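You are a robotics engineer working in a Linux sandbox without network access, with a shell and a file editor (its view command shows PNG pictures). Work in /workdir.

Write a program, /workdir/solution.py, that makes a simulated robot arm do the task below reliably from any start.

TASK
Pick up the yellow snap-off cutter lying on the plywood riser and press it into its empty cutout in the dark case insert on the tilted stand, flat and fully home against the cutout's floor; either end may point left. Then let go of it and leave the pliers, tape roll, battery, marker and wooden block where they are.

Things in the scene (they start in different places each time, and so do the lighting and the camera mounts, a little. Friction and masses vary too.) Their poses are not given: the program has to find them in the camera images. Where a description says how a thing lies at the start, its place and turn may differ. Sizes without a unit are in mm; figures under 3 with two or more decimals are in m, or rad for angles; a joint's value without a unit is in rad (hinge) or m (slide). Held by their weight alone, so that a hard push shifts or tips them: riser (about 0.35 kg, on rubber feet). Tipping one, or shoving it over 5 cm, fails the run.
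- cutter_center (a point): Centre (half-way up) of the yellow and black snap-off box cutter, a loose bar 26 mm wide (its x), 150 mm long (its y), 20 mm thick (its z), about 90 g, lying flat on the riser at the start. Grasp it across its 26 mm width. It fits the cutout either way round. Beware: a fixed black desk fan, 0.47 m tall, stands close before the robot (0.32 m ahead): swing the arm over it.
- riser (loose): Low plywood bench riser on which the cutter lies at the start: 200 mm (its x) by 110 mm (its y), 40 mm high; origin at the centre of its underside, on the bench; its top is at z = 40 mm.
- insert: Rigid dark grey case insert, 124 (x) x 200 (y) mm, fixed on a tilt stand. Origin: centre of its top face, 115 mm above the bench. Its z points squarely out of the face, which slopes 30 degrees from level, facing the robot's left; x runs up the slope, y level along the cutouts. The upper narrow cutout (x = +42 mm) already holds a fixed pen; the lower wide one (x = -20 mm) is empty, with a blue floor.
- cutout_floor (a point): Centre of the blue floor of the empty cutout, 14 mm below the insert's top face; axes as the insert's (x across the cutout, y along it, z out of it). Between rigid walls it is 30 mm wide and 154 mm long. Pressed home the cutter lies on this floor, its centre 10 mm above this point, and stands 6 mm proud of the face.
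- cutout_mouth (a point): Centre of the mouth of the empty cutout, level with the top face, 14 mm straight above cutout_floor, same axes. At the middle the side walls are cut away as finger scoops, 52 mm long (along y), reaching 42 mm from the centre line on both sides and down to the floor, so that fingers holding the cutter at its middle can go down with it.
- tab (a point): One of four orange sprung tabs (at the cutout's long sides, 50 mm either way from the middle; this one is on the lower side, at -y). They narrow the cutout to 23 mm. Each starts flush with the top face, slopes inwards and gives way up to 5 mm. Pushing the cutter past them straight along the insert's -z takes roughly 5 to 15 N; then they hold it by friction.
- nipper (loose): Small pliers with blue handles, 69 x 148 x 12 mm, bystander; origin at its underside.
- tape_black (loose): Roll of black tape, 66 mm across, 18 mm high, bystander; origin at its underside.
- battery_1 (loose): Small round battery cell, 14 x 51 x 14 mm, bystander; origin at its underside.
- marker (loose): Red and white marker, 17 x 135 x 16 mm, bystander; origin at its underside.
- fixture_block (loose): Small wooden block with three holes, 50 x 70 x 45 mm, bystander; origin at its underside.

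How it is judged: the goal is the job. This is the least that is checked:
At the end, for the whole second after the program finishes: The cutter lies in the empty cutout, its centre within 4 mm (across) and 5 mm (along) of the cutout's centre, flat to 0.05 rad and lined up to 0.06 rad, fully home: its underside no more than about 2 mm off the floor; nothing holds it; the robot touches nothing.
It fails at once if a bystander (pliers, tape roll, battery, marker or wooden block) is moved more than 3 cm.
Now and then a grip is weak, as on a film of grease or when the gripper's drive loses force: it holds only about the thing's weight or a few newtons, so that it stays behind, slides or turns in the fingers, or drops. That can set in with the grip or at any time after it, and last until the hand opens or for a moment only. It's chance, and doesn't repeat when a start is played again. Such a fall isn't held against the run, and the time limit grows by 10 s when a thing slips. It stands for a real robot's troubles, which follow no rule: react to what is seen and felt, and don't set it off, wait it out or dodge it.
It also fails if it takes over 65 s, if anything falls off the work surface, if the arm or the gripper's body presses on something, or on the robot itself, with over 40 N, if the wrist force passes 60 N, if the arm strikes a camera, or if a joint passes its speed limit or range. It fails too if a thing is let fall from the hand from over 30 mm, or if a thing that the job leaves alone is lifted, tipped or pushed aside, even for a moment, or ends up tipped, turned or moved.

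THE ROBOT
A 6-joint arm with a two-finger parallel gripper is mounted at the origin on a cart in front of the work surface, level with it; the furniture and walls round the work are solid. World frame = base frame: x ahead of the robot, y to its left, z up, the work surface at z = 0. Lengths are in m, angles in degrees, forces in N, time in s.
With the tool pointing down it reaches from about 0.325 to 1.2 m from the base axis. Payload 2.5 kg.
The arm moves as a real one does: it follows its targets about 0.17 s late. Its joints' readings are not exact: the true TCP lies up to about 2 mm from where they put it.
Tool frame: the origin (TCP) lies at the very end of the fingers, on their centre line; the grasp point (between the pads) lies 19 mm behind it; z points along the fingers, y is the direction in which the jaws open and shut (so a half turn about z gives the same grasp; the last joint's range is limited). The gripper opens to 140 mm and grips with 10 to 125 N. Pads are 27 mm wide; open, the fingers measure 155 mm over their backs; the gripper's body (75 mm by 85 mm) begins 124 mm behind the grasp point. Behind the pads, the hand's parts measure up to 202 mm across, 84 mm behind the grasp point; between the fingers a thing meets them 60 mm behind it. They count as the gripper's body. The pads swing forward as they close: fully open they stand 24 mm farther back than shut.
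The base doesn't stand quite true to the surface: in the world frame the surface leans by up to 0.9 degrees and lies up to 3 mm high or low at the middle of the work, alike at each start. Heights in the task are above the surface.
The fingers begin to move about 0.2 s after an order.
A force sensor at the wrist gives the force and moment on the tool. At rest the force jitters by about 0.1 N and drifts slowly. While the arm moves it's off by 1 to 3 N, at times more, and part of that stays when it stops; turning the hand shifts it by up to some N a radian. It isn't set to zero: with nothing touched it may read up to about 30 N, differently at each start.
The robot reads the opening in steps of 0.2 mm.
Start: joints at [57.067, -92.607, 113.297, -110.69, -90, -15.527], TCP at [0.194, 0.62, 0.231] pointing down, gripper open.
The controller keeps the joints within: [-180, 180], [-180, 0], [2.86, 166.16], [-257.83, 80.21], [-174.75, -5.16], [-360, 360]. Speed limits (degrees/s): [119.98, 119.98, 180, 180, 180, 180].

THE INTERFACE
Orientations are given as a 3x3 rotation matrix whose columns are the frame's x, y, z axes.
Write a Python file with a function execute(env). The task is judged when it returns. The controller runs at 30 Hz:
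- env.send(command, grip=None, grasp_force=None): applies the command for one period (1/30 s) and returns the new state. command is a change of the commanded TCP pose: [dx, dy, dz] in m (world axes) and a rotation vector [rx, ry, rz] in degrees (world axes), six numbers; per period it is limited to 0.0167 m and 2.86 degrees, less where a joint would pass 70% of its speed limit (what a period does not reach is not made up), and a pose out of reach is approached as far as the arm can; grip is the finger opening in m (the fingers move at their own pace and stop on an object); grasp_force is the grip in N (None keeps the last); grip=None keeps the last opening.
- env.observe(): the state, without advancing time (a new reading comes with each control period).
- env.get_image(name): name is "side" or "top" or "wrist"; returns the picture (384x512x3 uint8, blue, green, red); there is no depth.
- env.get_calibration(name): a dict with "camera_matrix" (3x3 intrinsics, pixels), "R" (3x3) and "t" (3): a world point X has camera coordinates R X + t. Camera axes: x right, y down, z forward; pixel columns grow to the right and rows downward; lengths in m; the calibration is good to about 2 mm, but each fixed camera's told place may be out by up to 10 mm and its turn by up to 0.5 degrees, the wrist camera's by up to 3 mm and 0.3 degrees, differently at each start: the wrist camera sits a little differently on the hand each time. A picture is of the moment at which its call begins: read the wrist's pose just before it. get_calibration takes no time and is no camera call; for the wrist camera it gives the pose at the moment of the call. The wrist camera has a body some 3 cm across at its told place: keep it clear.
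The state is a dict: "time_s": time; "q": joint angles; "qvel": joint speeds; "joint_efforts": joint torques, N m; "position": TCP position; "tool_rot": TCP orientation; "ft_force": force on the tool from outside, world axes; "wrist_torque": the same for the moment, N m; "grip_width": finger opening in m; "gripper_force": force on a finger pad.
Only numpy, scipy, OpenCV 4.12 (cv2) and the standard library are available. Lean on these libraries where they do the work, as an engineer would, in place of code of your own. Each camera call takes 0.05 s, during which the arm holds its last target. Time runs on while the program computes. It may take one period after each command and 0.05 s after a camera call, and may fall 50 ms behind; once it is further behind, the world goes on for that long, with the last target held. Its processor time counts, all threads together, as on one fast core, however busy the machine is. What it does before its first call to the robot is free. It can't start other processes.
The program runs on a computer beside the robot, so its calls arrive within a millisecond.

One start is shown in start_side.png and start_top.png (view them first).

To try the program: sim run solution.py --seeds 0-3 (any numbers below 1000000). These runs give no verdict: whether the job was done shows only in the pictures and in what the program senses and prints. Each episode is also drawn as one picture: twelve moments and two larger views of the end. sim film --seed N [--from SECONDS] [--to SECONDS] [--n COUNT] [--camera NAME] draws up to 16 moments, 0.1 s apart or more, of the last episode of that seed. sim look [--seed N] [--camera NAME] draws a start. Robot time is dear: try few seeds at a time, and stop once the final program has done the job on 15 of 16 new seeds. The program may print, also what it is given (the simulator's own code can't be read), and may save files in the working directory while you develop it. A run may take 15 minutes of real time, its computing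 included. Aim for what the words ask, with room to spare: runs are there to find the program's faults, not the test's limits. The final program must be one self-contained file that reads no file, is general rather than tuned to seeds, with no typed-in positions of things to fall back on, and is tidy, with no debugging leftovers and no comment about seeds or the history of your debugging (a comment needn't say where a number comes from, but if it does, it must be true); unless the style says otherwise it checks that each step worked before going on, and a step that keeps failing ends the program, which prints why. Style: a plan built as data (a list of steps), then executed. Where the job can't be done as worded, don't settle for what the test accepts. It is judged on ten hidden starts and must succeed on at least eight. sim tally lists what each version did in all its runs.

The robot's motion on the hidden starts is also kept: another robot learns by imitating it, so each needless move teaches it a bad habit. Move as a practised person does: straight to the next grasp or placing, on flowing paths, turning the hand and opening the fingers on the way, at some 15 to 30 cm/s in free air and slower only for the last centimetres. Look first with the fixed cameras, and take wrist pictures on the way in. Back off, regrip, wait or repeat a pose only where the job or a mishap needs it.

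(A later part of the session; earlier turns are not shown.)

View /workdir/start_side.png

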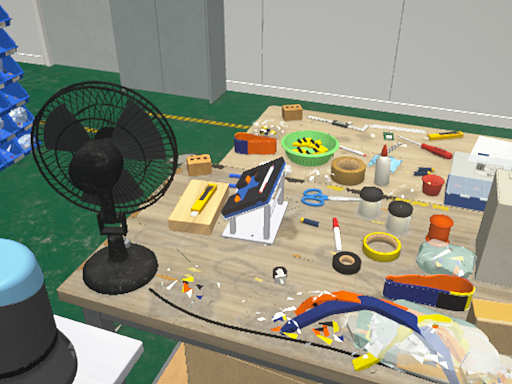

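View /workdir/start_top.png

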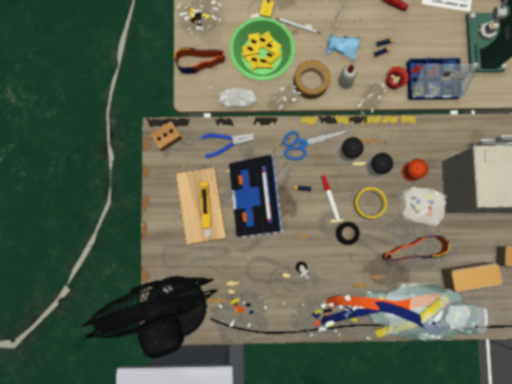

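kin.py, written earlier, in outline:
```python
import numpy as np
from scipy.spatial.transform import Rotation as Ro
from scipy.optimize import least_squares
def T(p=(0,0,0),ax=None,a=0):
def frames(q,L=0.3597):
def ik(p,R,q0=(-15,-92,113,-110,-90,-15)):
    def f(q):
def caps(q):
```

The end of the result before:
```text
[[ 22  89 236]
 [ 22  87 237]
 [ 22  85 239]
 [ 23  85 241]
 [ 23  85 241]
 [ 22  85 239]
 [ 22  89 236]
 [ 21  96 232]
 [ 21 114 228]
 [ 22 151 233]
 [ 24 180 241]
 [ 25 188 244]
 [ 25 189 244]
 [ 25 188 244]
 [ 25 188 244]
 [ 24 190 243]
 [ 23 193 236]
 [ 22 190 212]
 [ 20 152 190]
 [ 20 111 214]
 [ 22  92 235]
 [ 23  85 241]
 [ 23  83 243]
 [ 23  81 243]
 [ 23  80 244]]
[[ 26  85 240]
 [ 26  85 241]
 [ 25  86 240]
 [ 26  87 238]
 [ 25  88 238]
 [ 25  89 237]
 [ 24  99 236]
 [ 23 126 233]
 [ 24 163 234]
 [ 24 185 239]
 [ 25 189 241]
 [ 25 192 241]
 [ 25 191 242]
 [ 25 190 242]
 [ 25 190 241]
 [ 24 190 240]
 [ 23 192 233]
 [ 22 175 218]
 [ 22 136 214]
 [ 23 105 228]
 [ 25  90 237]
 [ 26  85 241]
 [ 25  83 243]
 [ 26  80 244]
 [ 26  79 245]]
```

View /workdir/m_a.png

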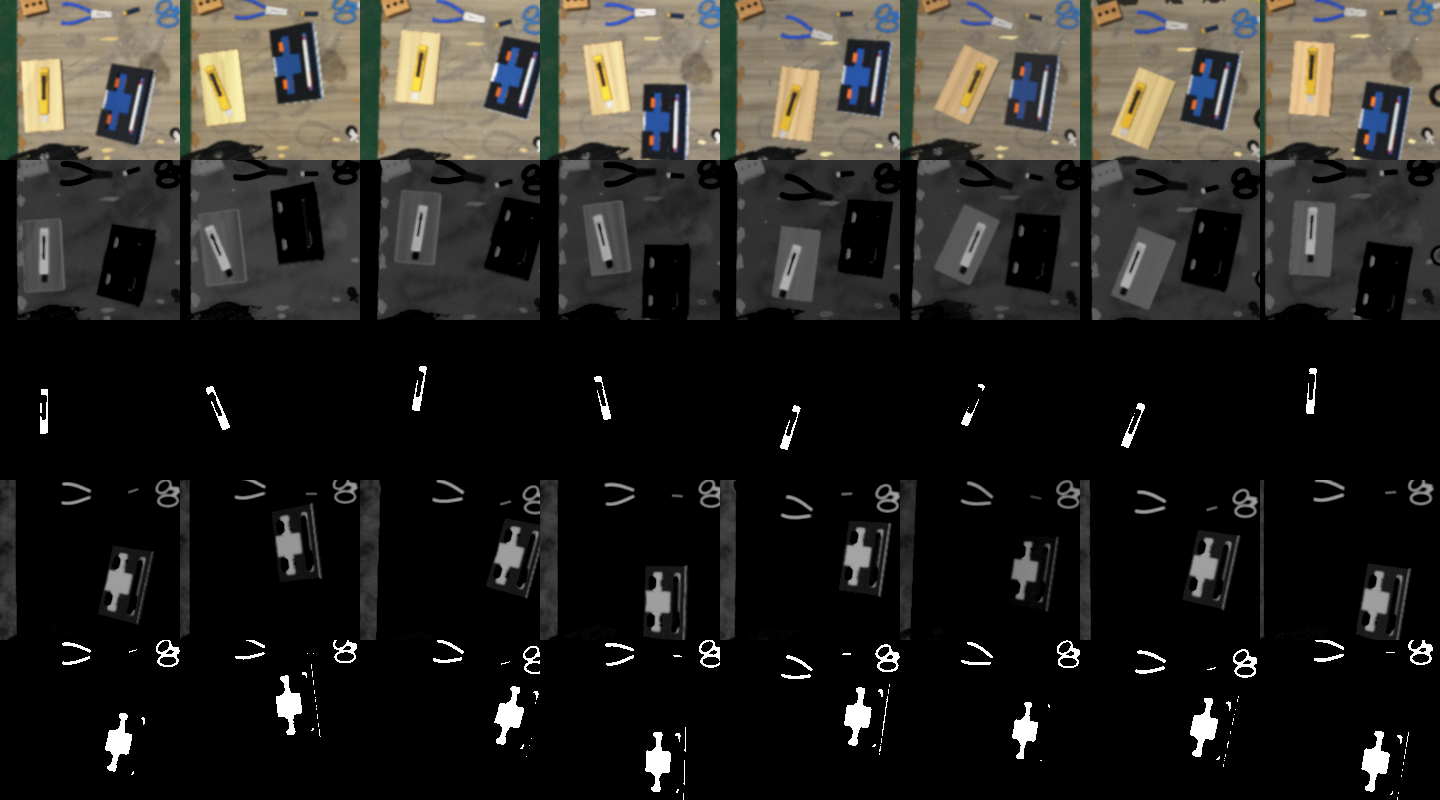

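```bash
cd /workdir; cat > lib0.py <<'E'
import numpy as np, cv2, pickle, os
from scipy.spatial.transform import Rotation as Ro, Slerp
def yellow(im):
    b,g,r=cv2.split(im.astype(np.float32));return (np.minimum(r,g*1.2)-b)/(r+20)
def blue(im):
    b,g,r=cv2.split(im.astype(np.float32));return (b-r)/(b+30)
def plan_view(im,c,z,px=.002):
    A=np.array([[px,0,.3],[0,px,-.6],[0,0,z]])
    M=c['R']@A;M[:,2]+=c['t']
    return cv2.warpPerspective(im,c['camera_matrix']@M,(280,450),flags=cv2.INTER_LINEAR|cv2.WARP_INVERSE_MAP)
def blobs(m):
    n,l,st,ce=cv2.connectedComponentsWithStats(m.astype(np.uint8))
    for i in range(1,n):
        if st[i,4]<200:continue
        P=np.argwhere(l==i)[:,::-1]*.002+[.3,-.6]
        w,v=np.linalg.eigh(np.cov(P.T));a=v[:,1]*np.sign(v[0,1])
        yield P.mean(0),np.arctan2(a[1],a[0]),np.sqrt(12*w[::-1]),len(P)*4
def coarse(im,c,pr=False):
    m=cv2.morphologyEx((yellow(plan_view(im,c,.06))>.55).astype(np.uint8),cv2.MORPH_CLOSE,np.ones((7,7)))
    B=list(blobs(m));cu=min(B,key=lambda b:np.abs(b[2]-[.13,.026]).sum())
    B2=list(blobs(blue(plan_view(im,c,.093))>.33));ins=min(B2,key=lambda b:np.abs(b[2]-[.12,.055]).sum()+abs(b[3]-5500)*1e-5)
    if pr:
        for b in B+B2:print('*' if b is cu or b is ins else ' ',b[0].round(3),round(np.degrees(b[1]),1),b[2].round(3),b[3])
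    return cu,ins
E
python3 -c "
from lib0 import *
for k in range(8):
    d=pickle.load(open(f'd/start{k}.pkl','rb'));print(k);coarse(*d['top'],True)
"
cat lib0.py > ex1.py; cat >> ex1.py <<'E'
Rd=np.diag([1.,-1,-1])
def ori(yaw,roll,lean): return Ro.from_euler('ZXY',[yaw,roll,lean],degrees=True).as_matrix()@Rd
def execute(env):
    log=[];pics=[]
    s=env.observe();cur=[s['position'].copy(),s['tool_rot'].copy()]
    top=(env.get_image('top'),env.get_calibration('top'))
    cu,ins=coarse(*top)
    def step(p,R,**k):
        s=env.send(np.r_[p-cur[0],Ro.from_matrix(R@cur[1].T).as_rotvec(degrees=True)],**k);cur[:]=p,R;log.append((p,R,s));return s
    def snap(tag):
        s=env.observe();c=env.get_calibration('wrist');pics.append((tag,env.get_image('wrist'),c,s))
    def move(p,R,T,via=None,snaps=(),**k):
        p0,R0=cur;sl=Slerp([0,1],Ro.from_matrix([R0,R]));n=int(T*30);via=(p0+p)/2 if via is None else via
        for i in range(1,n+1):
            t=i/n;u=t*t*(3-2*t);step((1-u)**2*p0+2*u*(1-u)*via+u*u*p,sl(u).as_matrix(),**k)
            if i in snaps:snap('mv')
    def wait(n):
        for _ in range(n):step(*cur)
    G=np.r_[cu[0],.05];R=ori(np.degrees(cu[1]),0,30)
    move(G-R[:,2]*.16,R,3.6,via=np.array([.62,.5,.27]),snaps=(80,90,100),grip=.06);wait(10);snap('c160')
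    move(G-R[:,2]*.09,R,.7,snaps=(12,));wait(10);snap('c90')
    move(G-R[:,2]*.045,R,.7);wait(10);snap('c45')
    I=np.r_[ins[0],.1];R2=ori(np.degrees(ins[1]),-30,30)
    move(I-R2[:,2]*.14,R2,2,via=(cur[0]+I-R2[:,2]*.14)/2+[0,0,.05],snaps=(20,40));wait(10);snap('i140')
    move(I-R2[:,2]*.08,R2,.7);wait(10);snap('i80')
    pickle.dump((top,cu,ins,log,pics),open(f'/workdir/d/ex_{int(cu[0][0]*1e4)}.pkl','wb'))
    print(cu,ins)
E
sim run ex1.py --seeds 0-1; ls d pics
```

```text
0
  [ 0.598 -0.539] -73.1 [0.1   0.094] 1596
* [0.551 0.012] -1.2 [0.128 0.023] 2644
  [ 0.316 -0.574] 72.3 [0.056 0.02 ] 1076
  [ 0.755 -0.339] 11.0 [0.07  0.063] 2016
* [ 0.516 -0.196] -14.3 [0.124 0.055] 5732
1
  [ 0.816 -0.564] 89.2 [0.069 0.014] 996
  [ 0.585 -0.529] -69.3 [0.1   0.094] 1676
* [0.538 0.02 ] 22.0 [0.125 0.024] 2976
  [ 0.307 -0.56 ] 80.2 [0.057 0.016] 812
  [ 0.74  -0.328] 17.9 [0.069 0.062] 1840
* [ 0.594 -0.175] 5.2 [0.122 0.055] 5480
2
  [ 0.594 -0.54 ] -69.4 [0.099 0.095] 1564
* [ 0.625 -0.024] -9.0 [0.124 0.023] 2860
  [ 0.313 -0.574] 73.6 [0.054 0.019] 1024
  [ 0.752 -0.34 ] 13.1 [0.07  0.063] 2012
* [ 0.603 -0.269] -16.8 [0.125 0.057] 5920
3
  [ 0.592 -0.556] -83.3 [0.106 0.091] 1708
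* [ 0.579 -0.047] 12.7 [0.125 0.023] 2872
  [ 0.312 -0.579] 73.4 [0.043 0.02 ] 832
  [ 0.748 -0.349] 13.7 [0.071 0.063] 2160
* [ 0.458 -0.2  ] -2.5 [0.124 0.055] 5688
4
  [ 0.588 -0.541] -73.2 [0.1   0.094] 1624
* [ 0.506 -0.066] -19.0 [0.126 0.024] 2700
  [ 0.31  -0.571] 77.1 [0.053 0.018] 960
  [ 0.744 -0.341] 14.8 [0.072 0.062] 2264
* [ 0.588 -0.254] -10.7 [0.125 0.056] 5940
5
  [ 0.591 -0.543] -61.7 [0.1   0.093] 1104
* [ 0.544 -0.083] -21.7 [0.124 0.023] 2368
  [ 0.311 -0.577] 74.6 [0.046 0.018] 820
  [ 0.746 -0.343] 10.8 [0.069 0.063] 1960
* [ 0.536 -0.229] -7.4 [0.117 0.053] 5032
6
  [ 0.814 -0.564] -89.9 [0.071 0.014] 912
  [ 0.582 -0.534] -78.1 [0.098 0.094] 1644
* [ 0.533 -0.026] -23.5 [0.125 0.024] 2988
  [ 0.739 -0.334] 16.0 [0.07  0.062] 2156
* [ 0.573 -0.218] -14.8 [0.124 0.055] 5700
7
  [ 0.827 -0.571] -89.8 [0.059 0.014] 824
  [ 0.593 -0.543] -78.3 [0.101 0.094] 1784
* [ 0.59  -0.043] -4.2 [0.126 0.023] 2572
  [ 0.313 -0.575] 73.1 [0.051 0.019] 956
  [ 0.747 -0.34 ] 11.9 [0.07  0.063] 2196
* [ 0.456 -0.215] -10.1 [0.124 0.056] 5812
seed 0: ran (11.27 s)
  peaks (forces smoothed over 0.04 s; joint_speed as a share of its limit): {'wrist_N': 2.35, 'joint_speed': 0.24}
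  printed:
    (array([ 0.62466853, -0.02441119]), np.float64(-0.1572210749176184), array([0.12446887, 0.02293278]), 2860) (array([ 0.60294459, -0.26932297]), np.float64(-0.29300294334799737), array([0.12511173, 0.05661669]), 5920)
seed 1: ran (11.27 s)
  peaks (forces smoothed over 0.04 s; joint_speed as a share of its limit): {'wrist_N': 1.8, 'joint_speed': 0.19}
  printed:
    (array([0.53752957, 0.02042473]), np.float64(0.38348120023645094), array([0.12496513, 0.02392076]), 2976) (array([ 0.59425109, -0.17456642]), np.float64(0.09015531562980106), array([0.12168034, 0.0545116 ]), 5480)
seed 0 drawn, picture: /workdir/pics/film_10_0.png
seed 1 drawn, picture: /workdir/pics/film_10_1.png
2 run
d:
ex_5375.pkl
ex_6246.pkl
start0.pkl
start1.pkl
start2.pkl
start3.pkl
start4.pkl
start5.pkl
start6.pkl
start7.pkl

pics:
film_10_0.png
film_10_1.png
```

```bash
cd /workdir; cat > m5.py <<'E'
import pickle,cv2,numpy as np,sys
top,cu,ins,log,pics=pickle.load(open(sys.argv[1],'rb'))
ims=[p[1] for p in pics];print([p[0] for p in pics])
while len(ims)%3:ims.append(ims[0]*0)
cv2.imwrite('m_a.png',np.vstack([np.hstack(ims[i:i+3]) for i in range(0,len(ims),3)]))
from kin import *
E=np.array([frames(s['q'])[-1][:3,3]-s['position'] for _,_,s in log[::10]]);print(E.mean(0),E.std(0))
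for p,R,s in log[::8]:print(round(s['time_s'],2),(1e3*(s['position']-p)).round(1),Ro.from_matrix(s['tool_rot']@R.T).as_rotvec(degrees=True).round(2),s['ft_force'].round(1),round(s['grip_width'],4),min(clear(s['q']).values()))
E
python3 m5.py d/ex_5375.pkl
```

View /workdir/m_a.png

View /workdir/pics/film_10_1.png

```text
['mv', 'mv', 'mv', 'c160', 'mv', 'c90', 'c45', 'mv', 'mv', 'i140', 'i80']
[0.00025667 0.0001647  0.00062586] [1.17007307e-04 1.04132142e-04 5.84477444e-05]
0.08 [-0.2  0.1  0. ] [ 0.01 -0.01  0.01] [ 1.1 -7.1 -3.3] 0.1399 0.291
0.35 [-11.6   3.4  -1. ] [ 0.31 -0.28  0.68] [ 0.3 -7.  -3.3] 0.1177 0.29
0.62 [-24.3   8.2  -2. ] [ 0.67 -0.63  1.49] [-0.1 -6.3 -3.7] 0.06 0.285
0.88 [-32.9  13.8  -2.2] [ 0.98 -0.92  2.15] [ 0.3 -7.  -3.3] 0.06 0.277
1.15 [-37.   20.1  -1.7] [ 1.21 -1.15  2.67] [-0.5 -7.7 -4.6] 0.06 0.268
1.42 [-37.   26.7  -0.5] [ 1.39 -1.32  3.04] [ 1.9 -7.  -3.2] 0.06 0.258
1.68 [-33.7  33.2   1. ] [ 1.49 -1.41  3.27] [ 0.5 -6.7 -3.1] 0.06 0.242
1.95 [-28.   38.8   2.8] [ 1.52 -1.45  3.34] [ 2.5 -6.  -3.8] 0.06 0.225
2.22 [-21.   42.7   4.5] [ 1.49 -1.42  3.27] [ 2.3 -6.6 -4.3] 0.06 0.207
2.48 [-13.9  44.1   5.7] [ 1.39 -1.32  3.06] [ 2.  -6.9 -3.7] 0.06 0.19
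2.8 [-5.2 29.9  4.4] [ 0.86 -0.82  1.9 ] [  1.3 -10.   -2.1] 0.06 0.171
3.07 [-3.1 35.7  5.9] [ 0.98 -0.92  2.14] [ 0.2 -7.4 -3.5] 0.06 0.16
3.38 [-0.5 25.3  4.4] [ 0.66 -0.62  1.44] [ 0.7 -8.3 -3.5] 0.06 0.15
3.7 [ 0.1 11.   2. ] [ 0.28 -0.26  0.61] [ 0.5 -7.6 -3.7] 0.06 0.144
3.97 [0.  1.  0.2] [ 0.03 -0.02  0.06] [ 0.6 -7.2 -3.5] 0.06 0.143
4.28 [1.8 0.7 3.3] [ 0.   -0.01  0.  ] [ 0.8 -6.9 -2.9] 0.06 0.143
4.55 [10.1  3.9 18.6] [-0.   -0.03  0.01] [ 2.  -7.  -1.8] 0.06 0.133
4.87 [ 7.4  2.9 13.5] [-0.  0.  0.] [ 0.8 -6.9 -3.2] 0.06 0.109
5.13 [0.4 0.2 1. ] [ 0.    0.02 -0.  ] [ 0.8 -7.  -3. ] 0.06 0.098
5.45 [1.9 0.7 3.5] [-0.   -0.01  0.  ] [ 0.9 -7.  -2.7] 0.06 0.097
5.72 [ 6.7  2.7 12.4] [-0.   -0.01  0.  ] [ 0.3 -7.  -3.5] 0.06 0.089
5.98 [4.2 1.7 7.8] [ 0.    0.01 -0.  ] [-0.5 -7.8 -3.5] 0.06 0.074
6.25 [0.2 0.1 0.5] [ 0.    0.01 -0.  ] [ 0.5 -6.9 -2.9] 0.06 0.068
6.57 [-1.9  2.4 -3.7] [0.51 0.14 0.29] [ 0.3 -6.7 -3.3] 0.06 0.068
6.83 [ -6.7   9.  -13.2] [1.91 0.48 1.07] [ 0.1 -6.6 -4.8] 0.06 0.074
7.15 [ -7.2  10.  -12.5] [2.13 0.52 1.2 ] [ 0.6 -5.8 -1.9] 0.06 0.093
7.42 [-11.7  15.9 -15.9] [3.41 0.84 1.91] [ 0.4 -7.  -2.9] 0.06 0.108
7.68 [-11.8  16.3 -11.6] [3.49 0.85 1.95] [ 0.2 -8.3 -2.1] 0.06 0.124
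8.0 [-9.2 12.6 -5.5] [2.7  0.66 1.51] [-0.5 -6.  -2.1] 0.06 0.135
8.27 [-6.8  9.3 -2.3] [1.99 0.49 1.11] [-0.  -6.4 -2.5] 0.06 0.131
8.53 [-1.8  2.4 -0.4] [0.52 0.13 0.29] [ 0.1 -6.4 -2.7] 0.06 0.125
8.8 [-0.1  0.1 -0. ] [0.03 0.   0.01] [ 0.2 -6.3 -2.7] 0.06 0.124
9.12 [5.7 5.7 9.1] [-0.   -0.03  0.01] [ 0.3 -6.1 -1.9] 0.06 0.124
9.38 [ 9.   9.1 14.5] [-0.   -0.01  0.01] [-0.7 -6.5 -2.6] 0.06 0.123
9.65 [2.3 2.4 3.7] [ 0.    0.02 -0.  ] [ 0.  -7.1 -3.1] 0.06 0.113
9.92 [0.1 0.1 0.2] [ 0.    0.01 -0.  ] [-0.  -6.4 -2.7] 0.06 0.11
```

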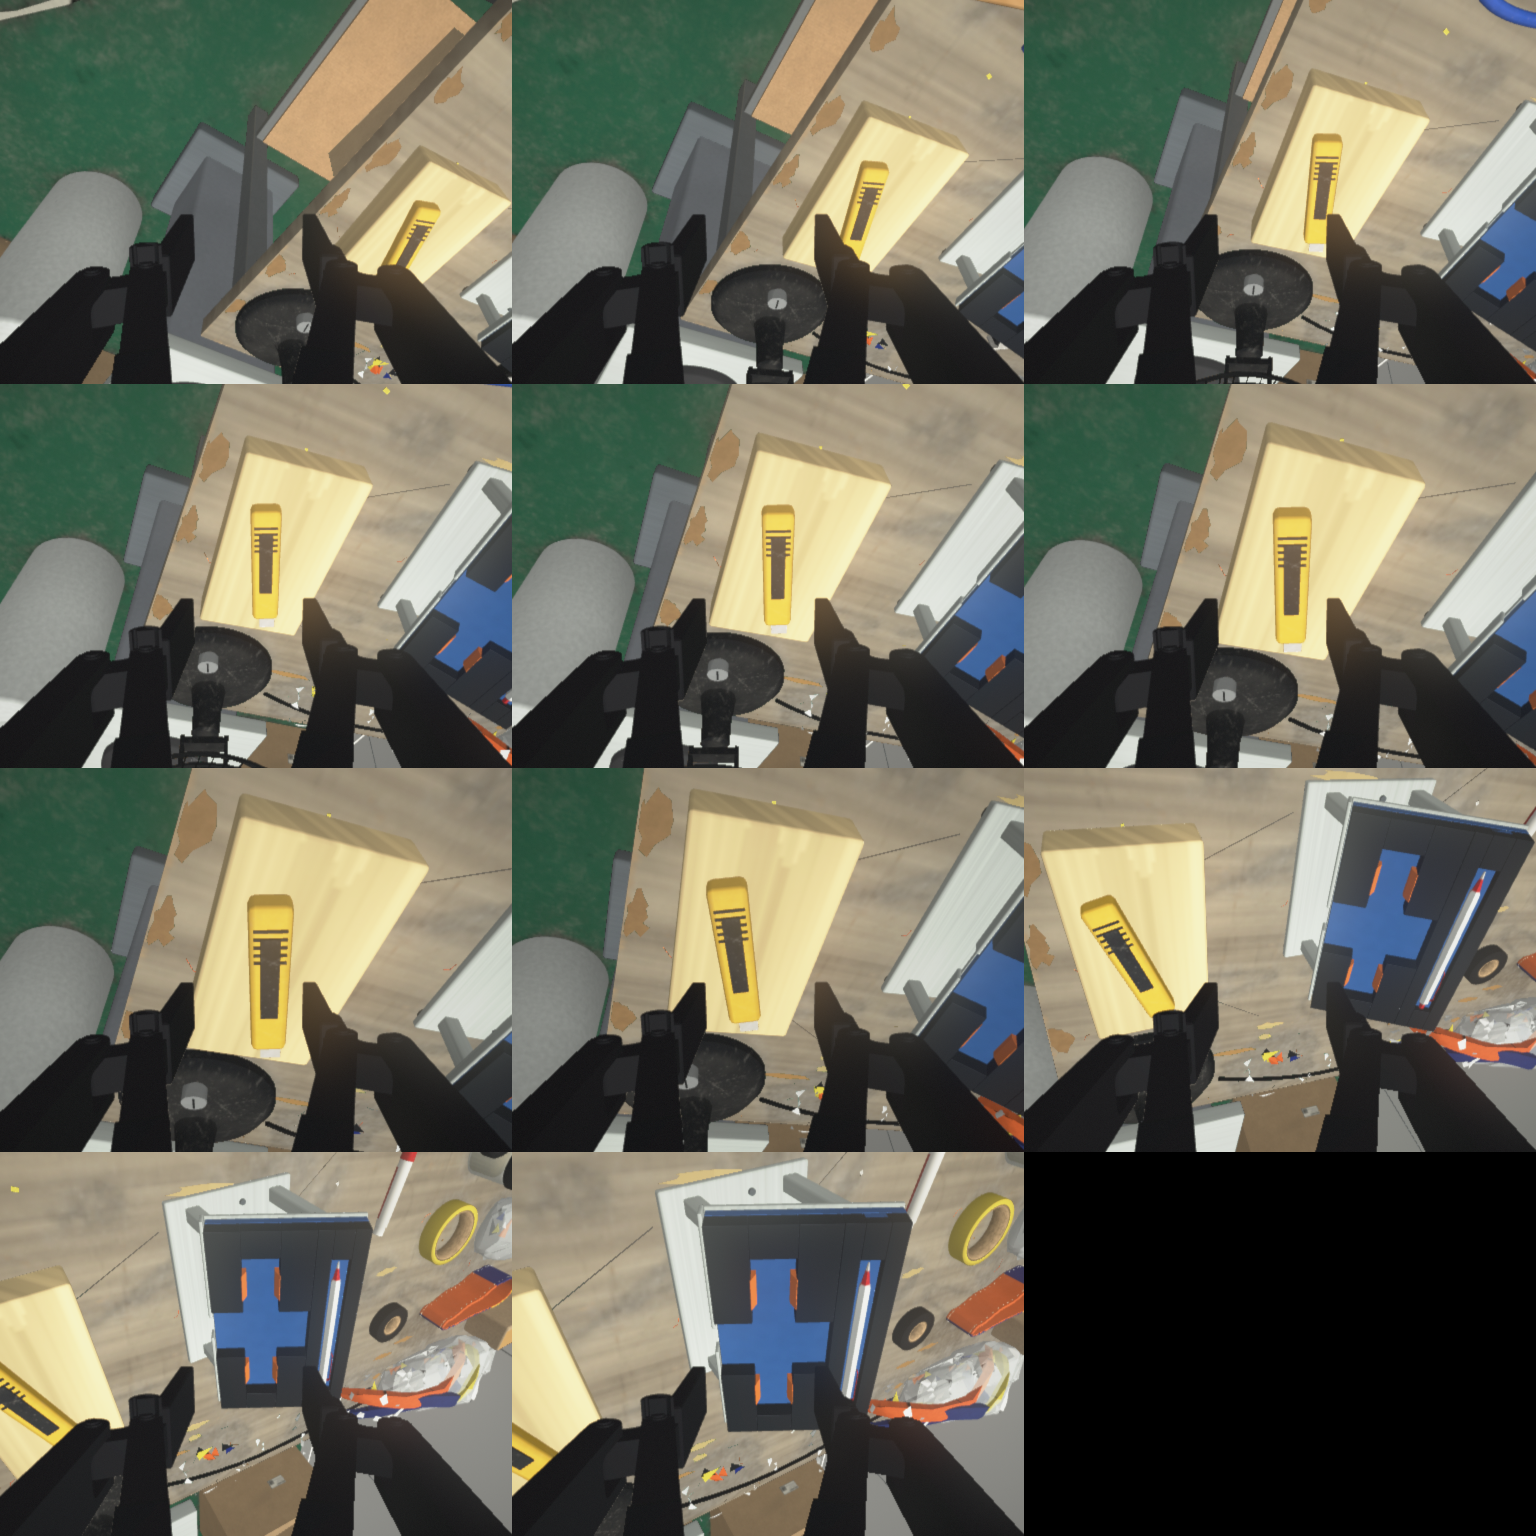

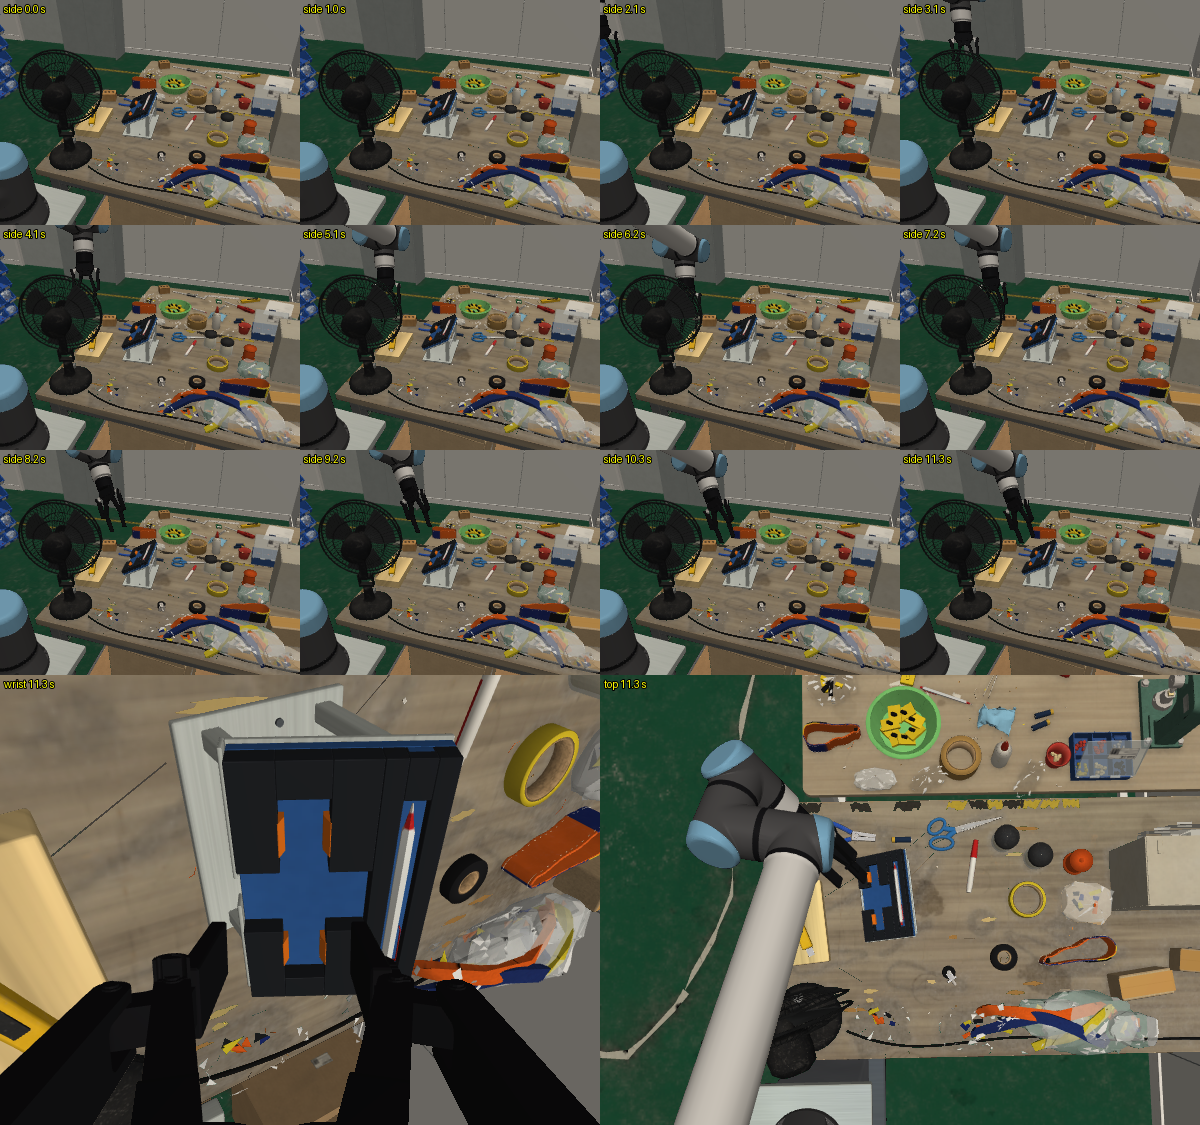

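```bash
cd /workdir; cat > m6.py <<'E'
import pickle,cv2,numpy as np,sys
o=[]
for f in ('d/ex_5375.pkl','d/ex_6246.pkl'):
    top,cu,ins,log,pics=pickle.load(open(f,'rb'))
    z=lambda im:cv2.resize(im,None,fx=3.5,fy=3.5,interpolation=cv2.INTER_CUBIC)
    o.append(np.hstack([z(pics[6][1][100:310,215:315]),z(pics[8][1][90:300,20:170]),z(pics[10][1][70:280,180:380])]))
cv2.imwrite('m_a.png',np.vstack(o))
E
python3 m6.py
cat > k2.py <<'E'
from kin import *
import kin
Rd=np.diag([1.,-1,-1])
for name,p,roll,yaws in [('g',(.49,-0.07,.05),0,(-25,25)),('g',(.49,.02,.05),0,(-25,25)),('i',(.45,-.17,.1),-30,(-17,-5,10)),('i',(.45,-.27,.1),-30,(-17,-5,10)),('i',(.5,-.2,.1),-30,(-17,-5,10))]:
  for yaw in yaws:
    r=[]
    for lean in (20,30,35,40,45,50,55):
        R=Ro.from_euler('ZXY',[yaw,roll,lean],degrees=True).as_matrix()@Rd
        q=ik(np.array(p),R);c=clear(q);k=min(c,key=c.get);r.append((lean,k,c[k]))
    print(name,p,yaw,r)
E
python3 k2.py
```

View /workdir/m_a.png

```text
g (0.49, -0.07, 0.05) -25 [(20, 'w1', 0.015), (30, 'fore', 0.059), (35, 'fore', 0.072), (40, 'upper', 0.076), (45, 'upper', 0.061), (50, 'upper', 0.045), (55, 'upper', 0.028)]
g (0.49, -0.07, 0.05) 25 [(20, 'fore', -0.025), (30, 'fore', 0.001), (35, 'fore', 0.014), (40, 'fore', 0.026), (45, 'fore', 0.038), (50, 'fore', 0.047), (55, 'fore', 0.056)]
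g (0.49, 0.02, 0.05) -25 [(20, 'fore', -0.012), (30, 'fore', 0.023), (35, 'fore', 0.037), (40, 'fore', 0.05), (45, 'fore', 0.061), (50, 'upper', 0.066), (55, 'upper', 0.048)]
g (0.49, 0.02, 0.05) 25 [(20, 'fore', -0.029), (30, 'fore', 0.007), (35, 'fore', 0.022), (40, 'fore', 0.036), (45, 'fore', 0.048), (50, 'fore', 0.058), (55, 'fore', 0.067)]
i (0.45, -0.17, 0.1) -17 [(20, 'fore', 0.005), (30, 'fore', 0.043), (35, 'fore', 0.059), (40, 'fore', 0.073), (45, 'upper', 0.076), (50, 'upper', 0.059), (55, 'upper', 0.041)]
i (0.45, -0.17, 0.1) -5 [(20, 'fore', -0.03), (30, 'fore', 0.011), (35, 'fore', 0.029), (40, 'fore', 0.045), (45, 'fore', 0.058), (50, 'fore', 0.07), (55, 'upper', 0.06)]
i (0.45, -0.17, 0.1) 10 [(20, 'w1', -0.048), (30, 'fore', -0.034), (35, 'fore', -0.015), (40, 'fore', 0.004), (45, 'fore', 0.02), (50, 'fore', 0.035), (55, 'fore', 0.048)]
i (0.45, -0.27, 0.1) -17 [(20, 'w1', 0.033), (30, 'fore', 0.079), (35, 'upper', 0.081), (40, 'upper', 0.067), (45, 'upper', 0.052), (50, 'upper', 0.036), (55, 'upper', 0.019)]
i (0.45, -0.27, 0.1) -5 [(20, 'w1', -0.012), (30, 'fore', 0.041), (35, 'fore', 0.057), (40, 'fore', 0.072), (45, 'upper', 0.071), (50, 'upper', 0.055), (55, 'upper', 0.038)]
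i (0.45, -0.27, 0.1) 10 [(20, 'w1', -0.048), (30, 'w1', -0.012), (35, 'fore', 0.004), (40, 'fore', 0.019), (45, 'fore', 0.035), (50, 'fore', 0.05), (55, 'fore', 0.063)]
i (0.5, -0.2, 0.1) -17 [(20, 'fore', 0.038), (30, 'fore', 0.074), (35, 'upper', 0.085), (40, 'upper', 0.069), (45, 'upper', 0.052), (50, 'upper', 0.035), (55, 'upper', 0.017)]
i (0.5, -0.2, 0.1) -5 [(20, 'fore', 0.004), (30, 'fore', 0.044), (35, 'fore', 0.06), (40, 'fore', 0.075), (45, 'upper', 0.072), (50, 'upper', 0.054), (55, 'upper', 0.036)]
i (0.5, -0.2, 0.1) 10 [(20, 'fore', -0.042), (30, 'fore', -0.001), (35, 'fore', 0.018), (40, 'fore', 0.035), (45, 'fore', 0.051), (50, 'fore', 0.064), (55, 'upper', 0.065)]
```

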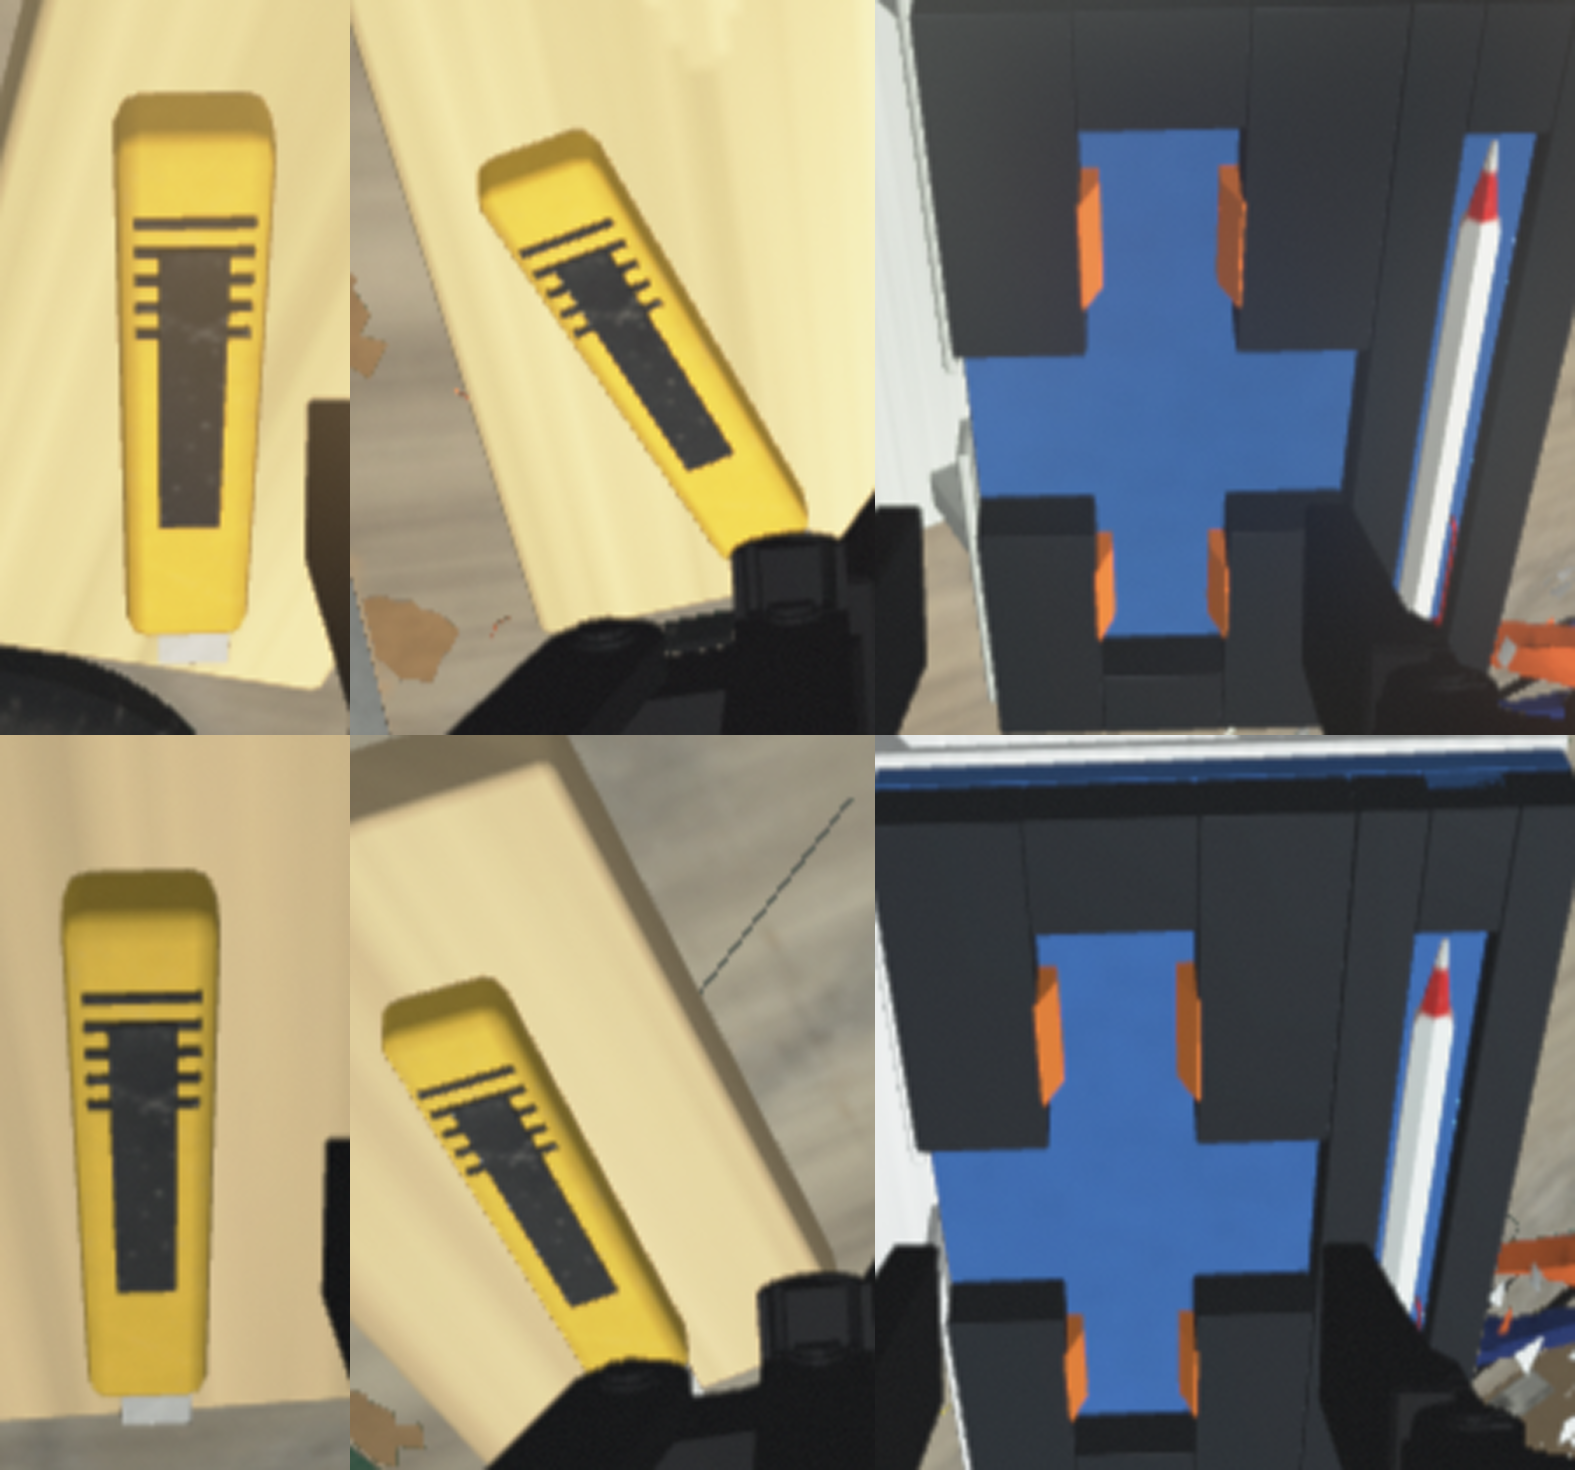

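```bash
cd /workdir; cat > vis.py <<'E'
import itertools
import cv2
import numpy as np
from scipy.optimize import least_squares
from scipy.spatial.transform import Rotation
MM=1e-3
def pose(position=(0,0,0), rotation=np.eye(3)):
    T=np.eye(4);T[:3,:3]=rotation;T[:3,3]=position;return T
inv=np.linalg.inv
def apply(T,P): return P@T[:3,:3].T+T[:3,3]
def twist(x): return pose(x[:3],cv2.Rodrigues(np.asarray(x[3:],float))[0])
def untwist(T): return np.r_[T[:3,3],Rotation.from_matrix(T[:3,:3]).as_rotvec()]
def project(K,T,P):
    X=apply(T,P)@K.T;return X[:,:2]/X[:,2:]
def yellowness(c): return (np.minimum(c[...,2],c[...,1]*1.2)-c[...,0])/(c[...,2]+20)
def blueness(c): return (c[...,0]-c[...,2])/(c[...,0]+30)
def brightness(c): return np.log(c.mean(-1)+10)/2
def line(a,b,out,kind,step=3):
    a,b=np.array(a,float),np.array(b,float);L=np.linalg.norm(b-a);n=max(2,int(L/step)+1)
    return np.c_[np.linspace(a,b,n)*MM,np.tile(np.r_[(b-a)/L,out,kind],(n,1))]
FEAT=[(blueness,.15,.3),(yellowness,.12,.5),(lambda c:-brightness(c),.15,-2.25),(lambda c:-yellowness(c),.25,-.45)]
def slot_edges(eye):
    E=[]
    def wall(a,b,out):
        out=np.r_[out,0.];z=-14 if (eye/MM-np.r_[a,0])@out<0 else 0
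        E.append(line((*a,z),(*b,z),out,0,2.5))
    for sx in (1,-1):
        wall((77*sx,-11),(77*sx,11),(sx,0))
        for sy in (1,-1):
            wall((26*sx,19*sy),(26*sx,38*sy),(sx,0))
            wall((28*sx,15*sy),(74*sx,15*sy),(0,sy))
    wall((-22,-42),(22,-42),(0,-1))
    return np.vstack(E)
CUT=dict(x0=-57,x1=75,w=26,h=20,r=3,s0=-33,s1=40,s2=51,sw=6,rw=10,zt=10)
def cutter_edges(eye,d=CUT):
    r=d['r'];eye=eye/MM;mid=np.array([(d['x0']+d['x1'])/2,0,0]);half=np.array([d['x1']-d['x0'],d['w'],d['h']])/2-r
    E=[]
    for i in range(3):
        j,k=(i+1)%3,(i+2)%3;I=np.eye(3)
        for sj,sk in itertools.product((1,-1),repeat=2):
            c=mid+sj*half[j]*I[j]+sk*half[k]*I[k];v=eye-c
            if (v[j]*sj>0)==(v[k]*sk>0):continue
            m=np.cross(I[i],v);m*=np.sign(m[j]*sj+m[k]*sk)/np.linalg.norm(m)
            E.append(line(c+r*m-.9*half[i]*I[i],c+r*m+.9*half[i]*I[i],m,1,d.get('n',[4,2,2])[i]))
    z=d['zt']
    E.append(line((d['s0'],-4,z),(d['s0'],4,z),(-1,0,0),3,1.5))
    E.append(line((d['s2'],-8,z),(d['s2'],8,z),(1,0,0),3,2))
    for s in (1,-1):E.append(line((-25,s*d['sw'],z),(15,s*d['sw'],z),(0,s,0),3,3))
    return np.vstack(E)
def pad_edges(w,back):
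    E=[]
    for s in (1,-1):
        y=s*w/2;z=-back
        E.append(line((-11,y,z),(11,y,z),(0,-s,1),2,2))
        E.append(line((-13.5,y,z-3),(-13.5,y,z-30),(-1,0,0),2,2))
        E.append(line((13.5,y+s*1.5,z),(13.5,y+s*5,z),(0,0,1),2,1))
    return np.vstack(E)
def find_edges(img,K,T,E,reach):
    P=E[:,:3];u=project(K,T,P);t=project(K,T,P+MM*E[:,3:6])-u;o=project(K,T,P+MM*E[:,6:9])-u
    n=t[:,::-1]*[1,-1]/np.linalg.norm(t,axis=1,keepdims=True);n*=np.sign((n*o).sum(1))[:,None]
    s=np.arange(-reach-2,reach+2.01,.5);G=(u[:,None]+s[:,None]*n[:,None]).astype(np.float32)
    C=cv2.remap(img,G[...,0],G[...,1],cv2.INTER_LINEAR,borderMode=cv2.BORDER_REPLICATE).astype(float)
    F=np.zeros(C.shape[:2]);step=np.zeros(len(E));lev=step.copy()
    for k,(f,a,b) in enumerate(FEAT):
        m=E[:,9]==k;F[m]=f(C[m]);step[m]=a;lev[m]=b
    drop=(F[:,2:-6]-F[:,6:-2])*(F[:,:-8]>lev[:,None])
    k=(drop*(1-.3*(s[4:-4]/reach)**2)).argmax(1);i=np.arange(len(E))
    W=C[i[:,None],k[:,None]+np.arange(9)];d=W[:,0]-W[:,-1]
    a=np.einsum('nkc,nc->nk',W-W[:,-1:],d)/((d*d).sum(1)[:,None]+1e-6)
    off=s[k]+np.trapezoid(a.clip(0,1),dx=.5)
    ok=(drop[i,k]>step)&(u>3).all(1)&(u<[508,380]).all(1)
    ok&=(E[:,9]!=0)|(W[:,-1,2]<W[:,-1,0]+15)
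    return ok,u+off[:,None]*n,n
def fit(img,K,T0,model,sigma,reaches=(12,5,2.5)):
    x=np.zeros(6)
    for reach in reaches:
        T=T0@twist(x);E=model(inv(T)[:3,3]);ok,q,n=find_edges(img,K,T,E,reach);P,q,n=E[ok,:3],q[ok],n[ok]
        res=lambda x:((project(K,T0@twist(x),P)-q)*n).sum(1)
        x=least_squares(lambda x:np.r_[res(x),.3*x/sigma],x,loss='soft_l1' if reach>3 else 'cauchy',f_scale=reach/6,x_scale=[1e-3]*3+[1e-2]*3,max_nfev=15).x
    return T0@twist(x),res(x),q,E
def draw(img,K,T,E,q,z=4,c=None):
    u=project(K,T,E[:,:3]);c=(u.min(0)+u.max(0))/2 if c is None else c
    M=np.array([[z,0,300-z*c[0]],[0,z,380-z*c[1]]]);o=cv2.warpAffine(img,M,(600,760),flags=cv2.INTER_CUBIC)
    for p in u:cv2.circle(o,np.rint(M@np.r_[p,1]).astype(int),1,(0,0,255),-1)
    for p in q:cv2.circle(o,np.rint(M@np.r_[p,1]).astype(int),1,(0,255,0),-1)
    return o
E
cat > t1.py <<'E'
from vis import *
import pickle,time
np.set_printoptions(precision=2,suppress=True,linewidth=150)
S=np.array([1e3]*3+[57.3]*3)
ims=[]
for k in range(8):
    d=pickle.load(open(f'd/start{k}.pkl','rb'));im,c=d['wrist'];s=d['s'];K=c['camera_matrix']
    T0=pose(c['t'],c['R'])@pose(s['position'],s['tool_rot'])
    T,r,q,E=fit(im,K,T0,lambda e:pad_edges(s['grip_width']*1e3,24),np.array([.003]*3+[.003]*3))
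    print(untwist(inv(T0)@T)*S,len(r),len(E),r.std().round(2), untwist(inv(T0))*S)
    if k==0:ims+=[draw(im,K,T,E,q,5,np.array(cc)) for cc in ((100,260),(410,260))]
for f in ('d/ex_5375.pkl','d/ex_6246.pkl'):
    top,cu,ins,log,pics=pickle.load(open(f,'rb'))
    W=pose(np.r_[ins[0],.105],Rotation.from_euler('ZX',[ins[1],-np.pi/6]).as_matrix())
    for tag,im,c,s in pics[::-1]:
        C=pose(c['t'],c['R']);t=time.time()
        if tag in('c160','i80'):
            T0=C@pose(s['position'],s['tool_rot']);T,r,q,E=fit(im,K,T0,lambda e:pad_edges(s['grip_width']*1e3,3),np.array([.003]*3+[.003]*3));print('pad',untwist(inv(T0)@T)*S,r.std())
        if tag=='c45':break
        T,r,q,E=fit(im,K,C@W,slot_edges,np.array([.01]*3+[.05]*3),(25,12,5,2.5));W=inv(C)@T
        print(tag,W[:3,3]*1e3,Rotation.from_matrix(W[:3,:3]).as_euler('ZXY',degrees=True),len(r),len(E),np.median(abs(r)).round(2),time.time()-t)
        if tag=='i80':ims.append(draw(im,K,T,E,q))
    W=pose(np.r_[cu[0],.05],Rotation.from_euler('Z',cu[1]).as_matrix())@pose((-.009,0,0))
    for tag,im,c,s in pics[2:9]:
        C=pose(c['t'],c['R']);t=time.time()
        T,r,q,E=fit(im,K,C@W,cutter_edges,np.array([.01,.01,.003,.01,.01,.05]),(20,10,5,2.5));W=inv(C)@T
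        print(tag,W[:3,3]*1e3,Rotation.from_matrix(W[:3,:3]).as_euler('ZXY',degrees=True),len(r),len(E),np.median(abs(r)).round(2),time.time()-t)
        if tag=='c45':ims.append(draw(im,K,T,E,q))
cv2.imwrite('m_a.png',np.vstack([np.hstack(ims[:3]),np.hstack(ims[3:6])]))
E
python3 t1.py
```

View /workdir/m_a.png

```text
[-1.23  0.31  0.02 -0.11 -0.04  0.2 ] 60 60 0.62 [  69.85    2.97 -223.51   -9.5    -9.49   89.69]
Traceback (most recent call last):
  File "/workdir/t1.py", line 11, in <module>
    if k==0:ims+=[draw(im,K,T,E,q,5,np.array(cc)) for cc in ((100,260),(410,260))]
                  ~~~~^^^^^^^^^^^^^^^^^^^^^^^^^^^
  File "/workdir/vis.py", line 83, in draw
    M=np.array([[z,0,300-z*c[0]],[0,z,380-z*c[1]]]);o=cv2.warpAffine(img,M,(600,760),flags=cv2.INTER_CUBIC)
                                                      ~~~~~~~~~~~~~~^^^^^^^^^^^^^^^^^^^^^^^^^^^^^^^^^^^^^^^
cv2.error: OpenCV(4.12.0) /io/opencv/modules/imgproc/src/imgwarp.cpp:2729: error: (-215:Assertion failed) (M0.type() == CV_32F || M0.type() == CV_64F) && M0.rows == 2 && M0.cols == 3 in function 'warpAffine'
```

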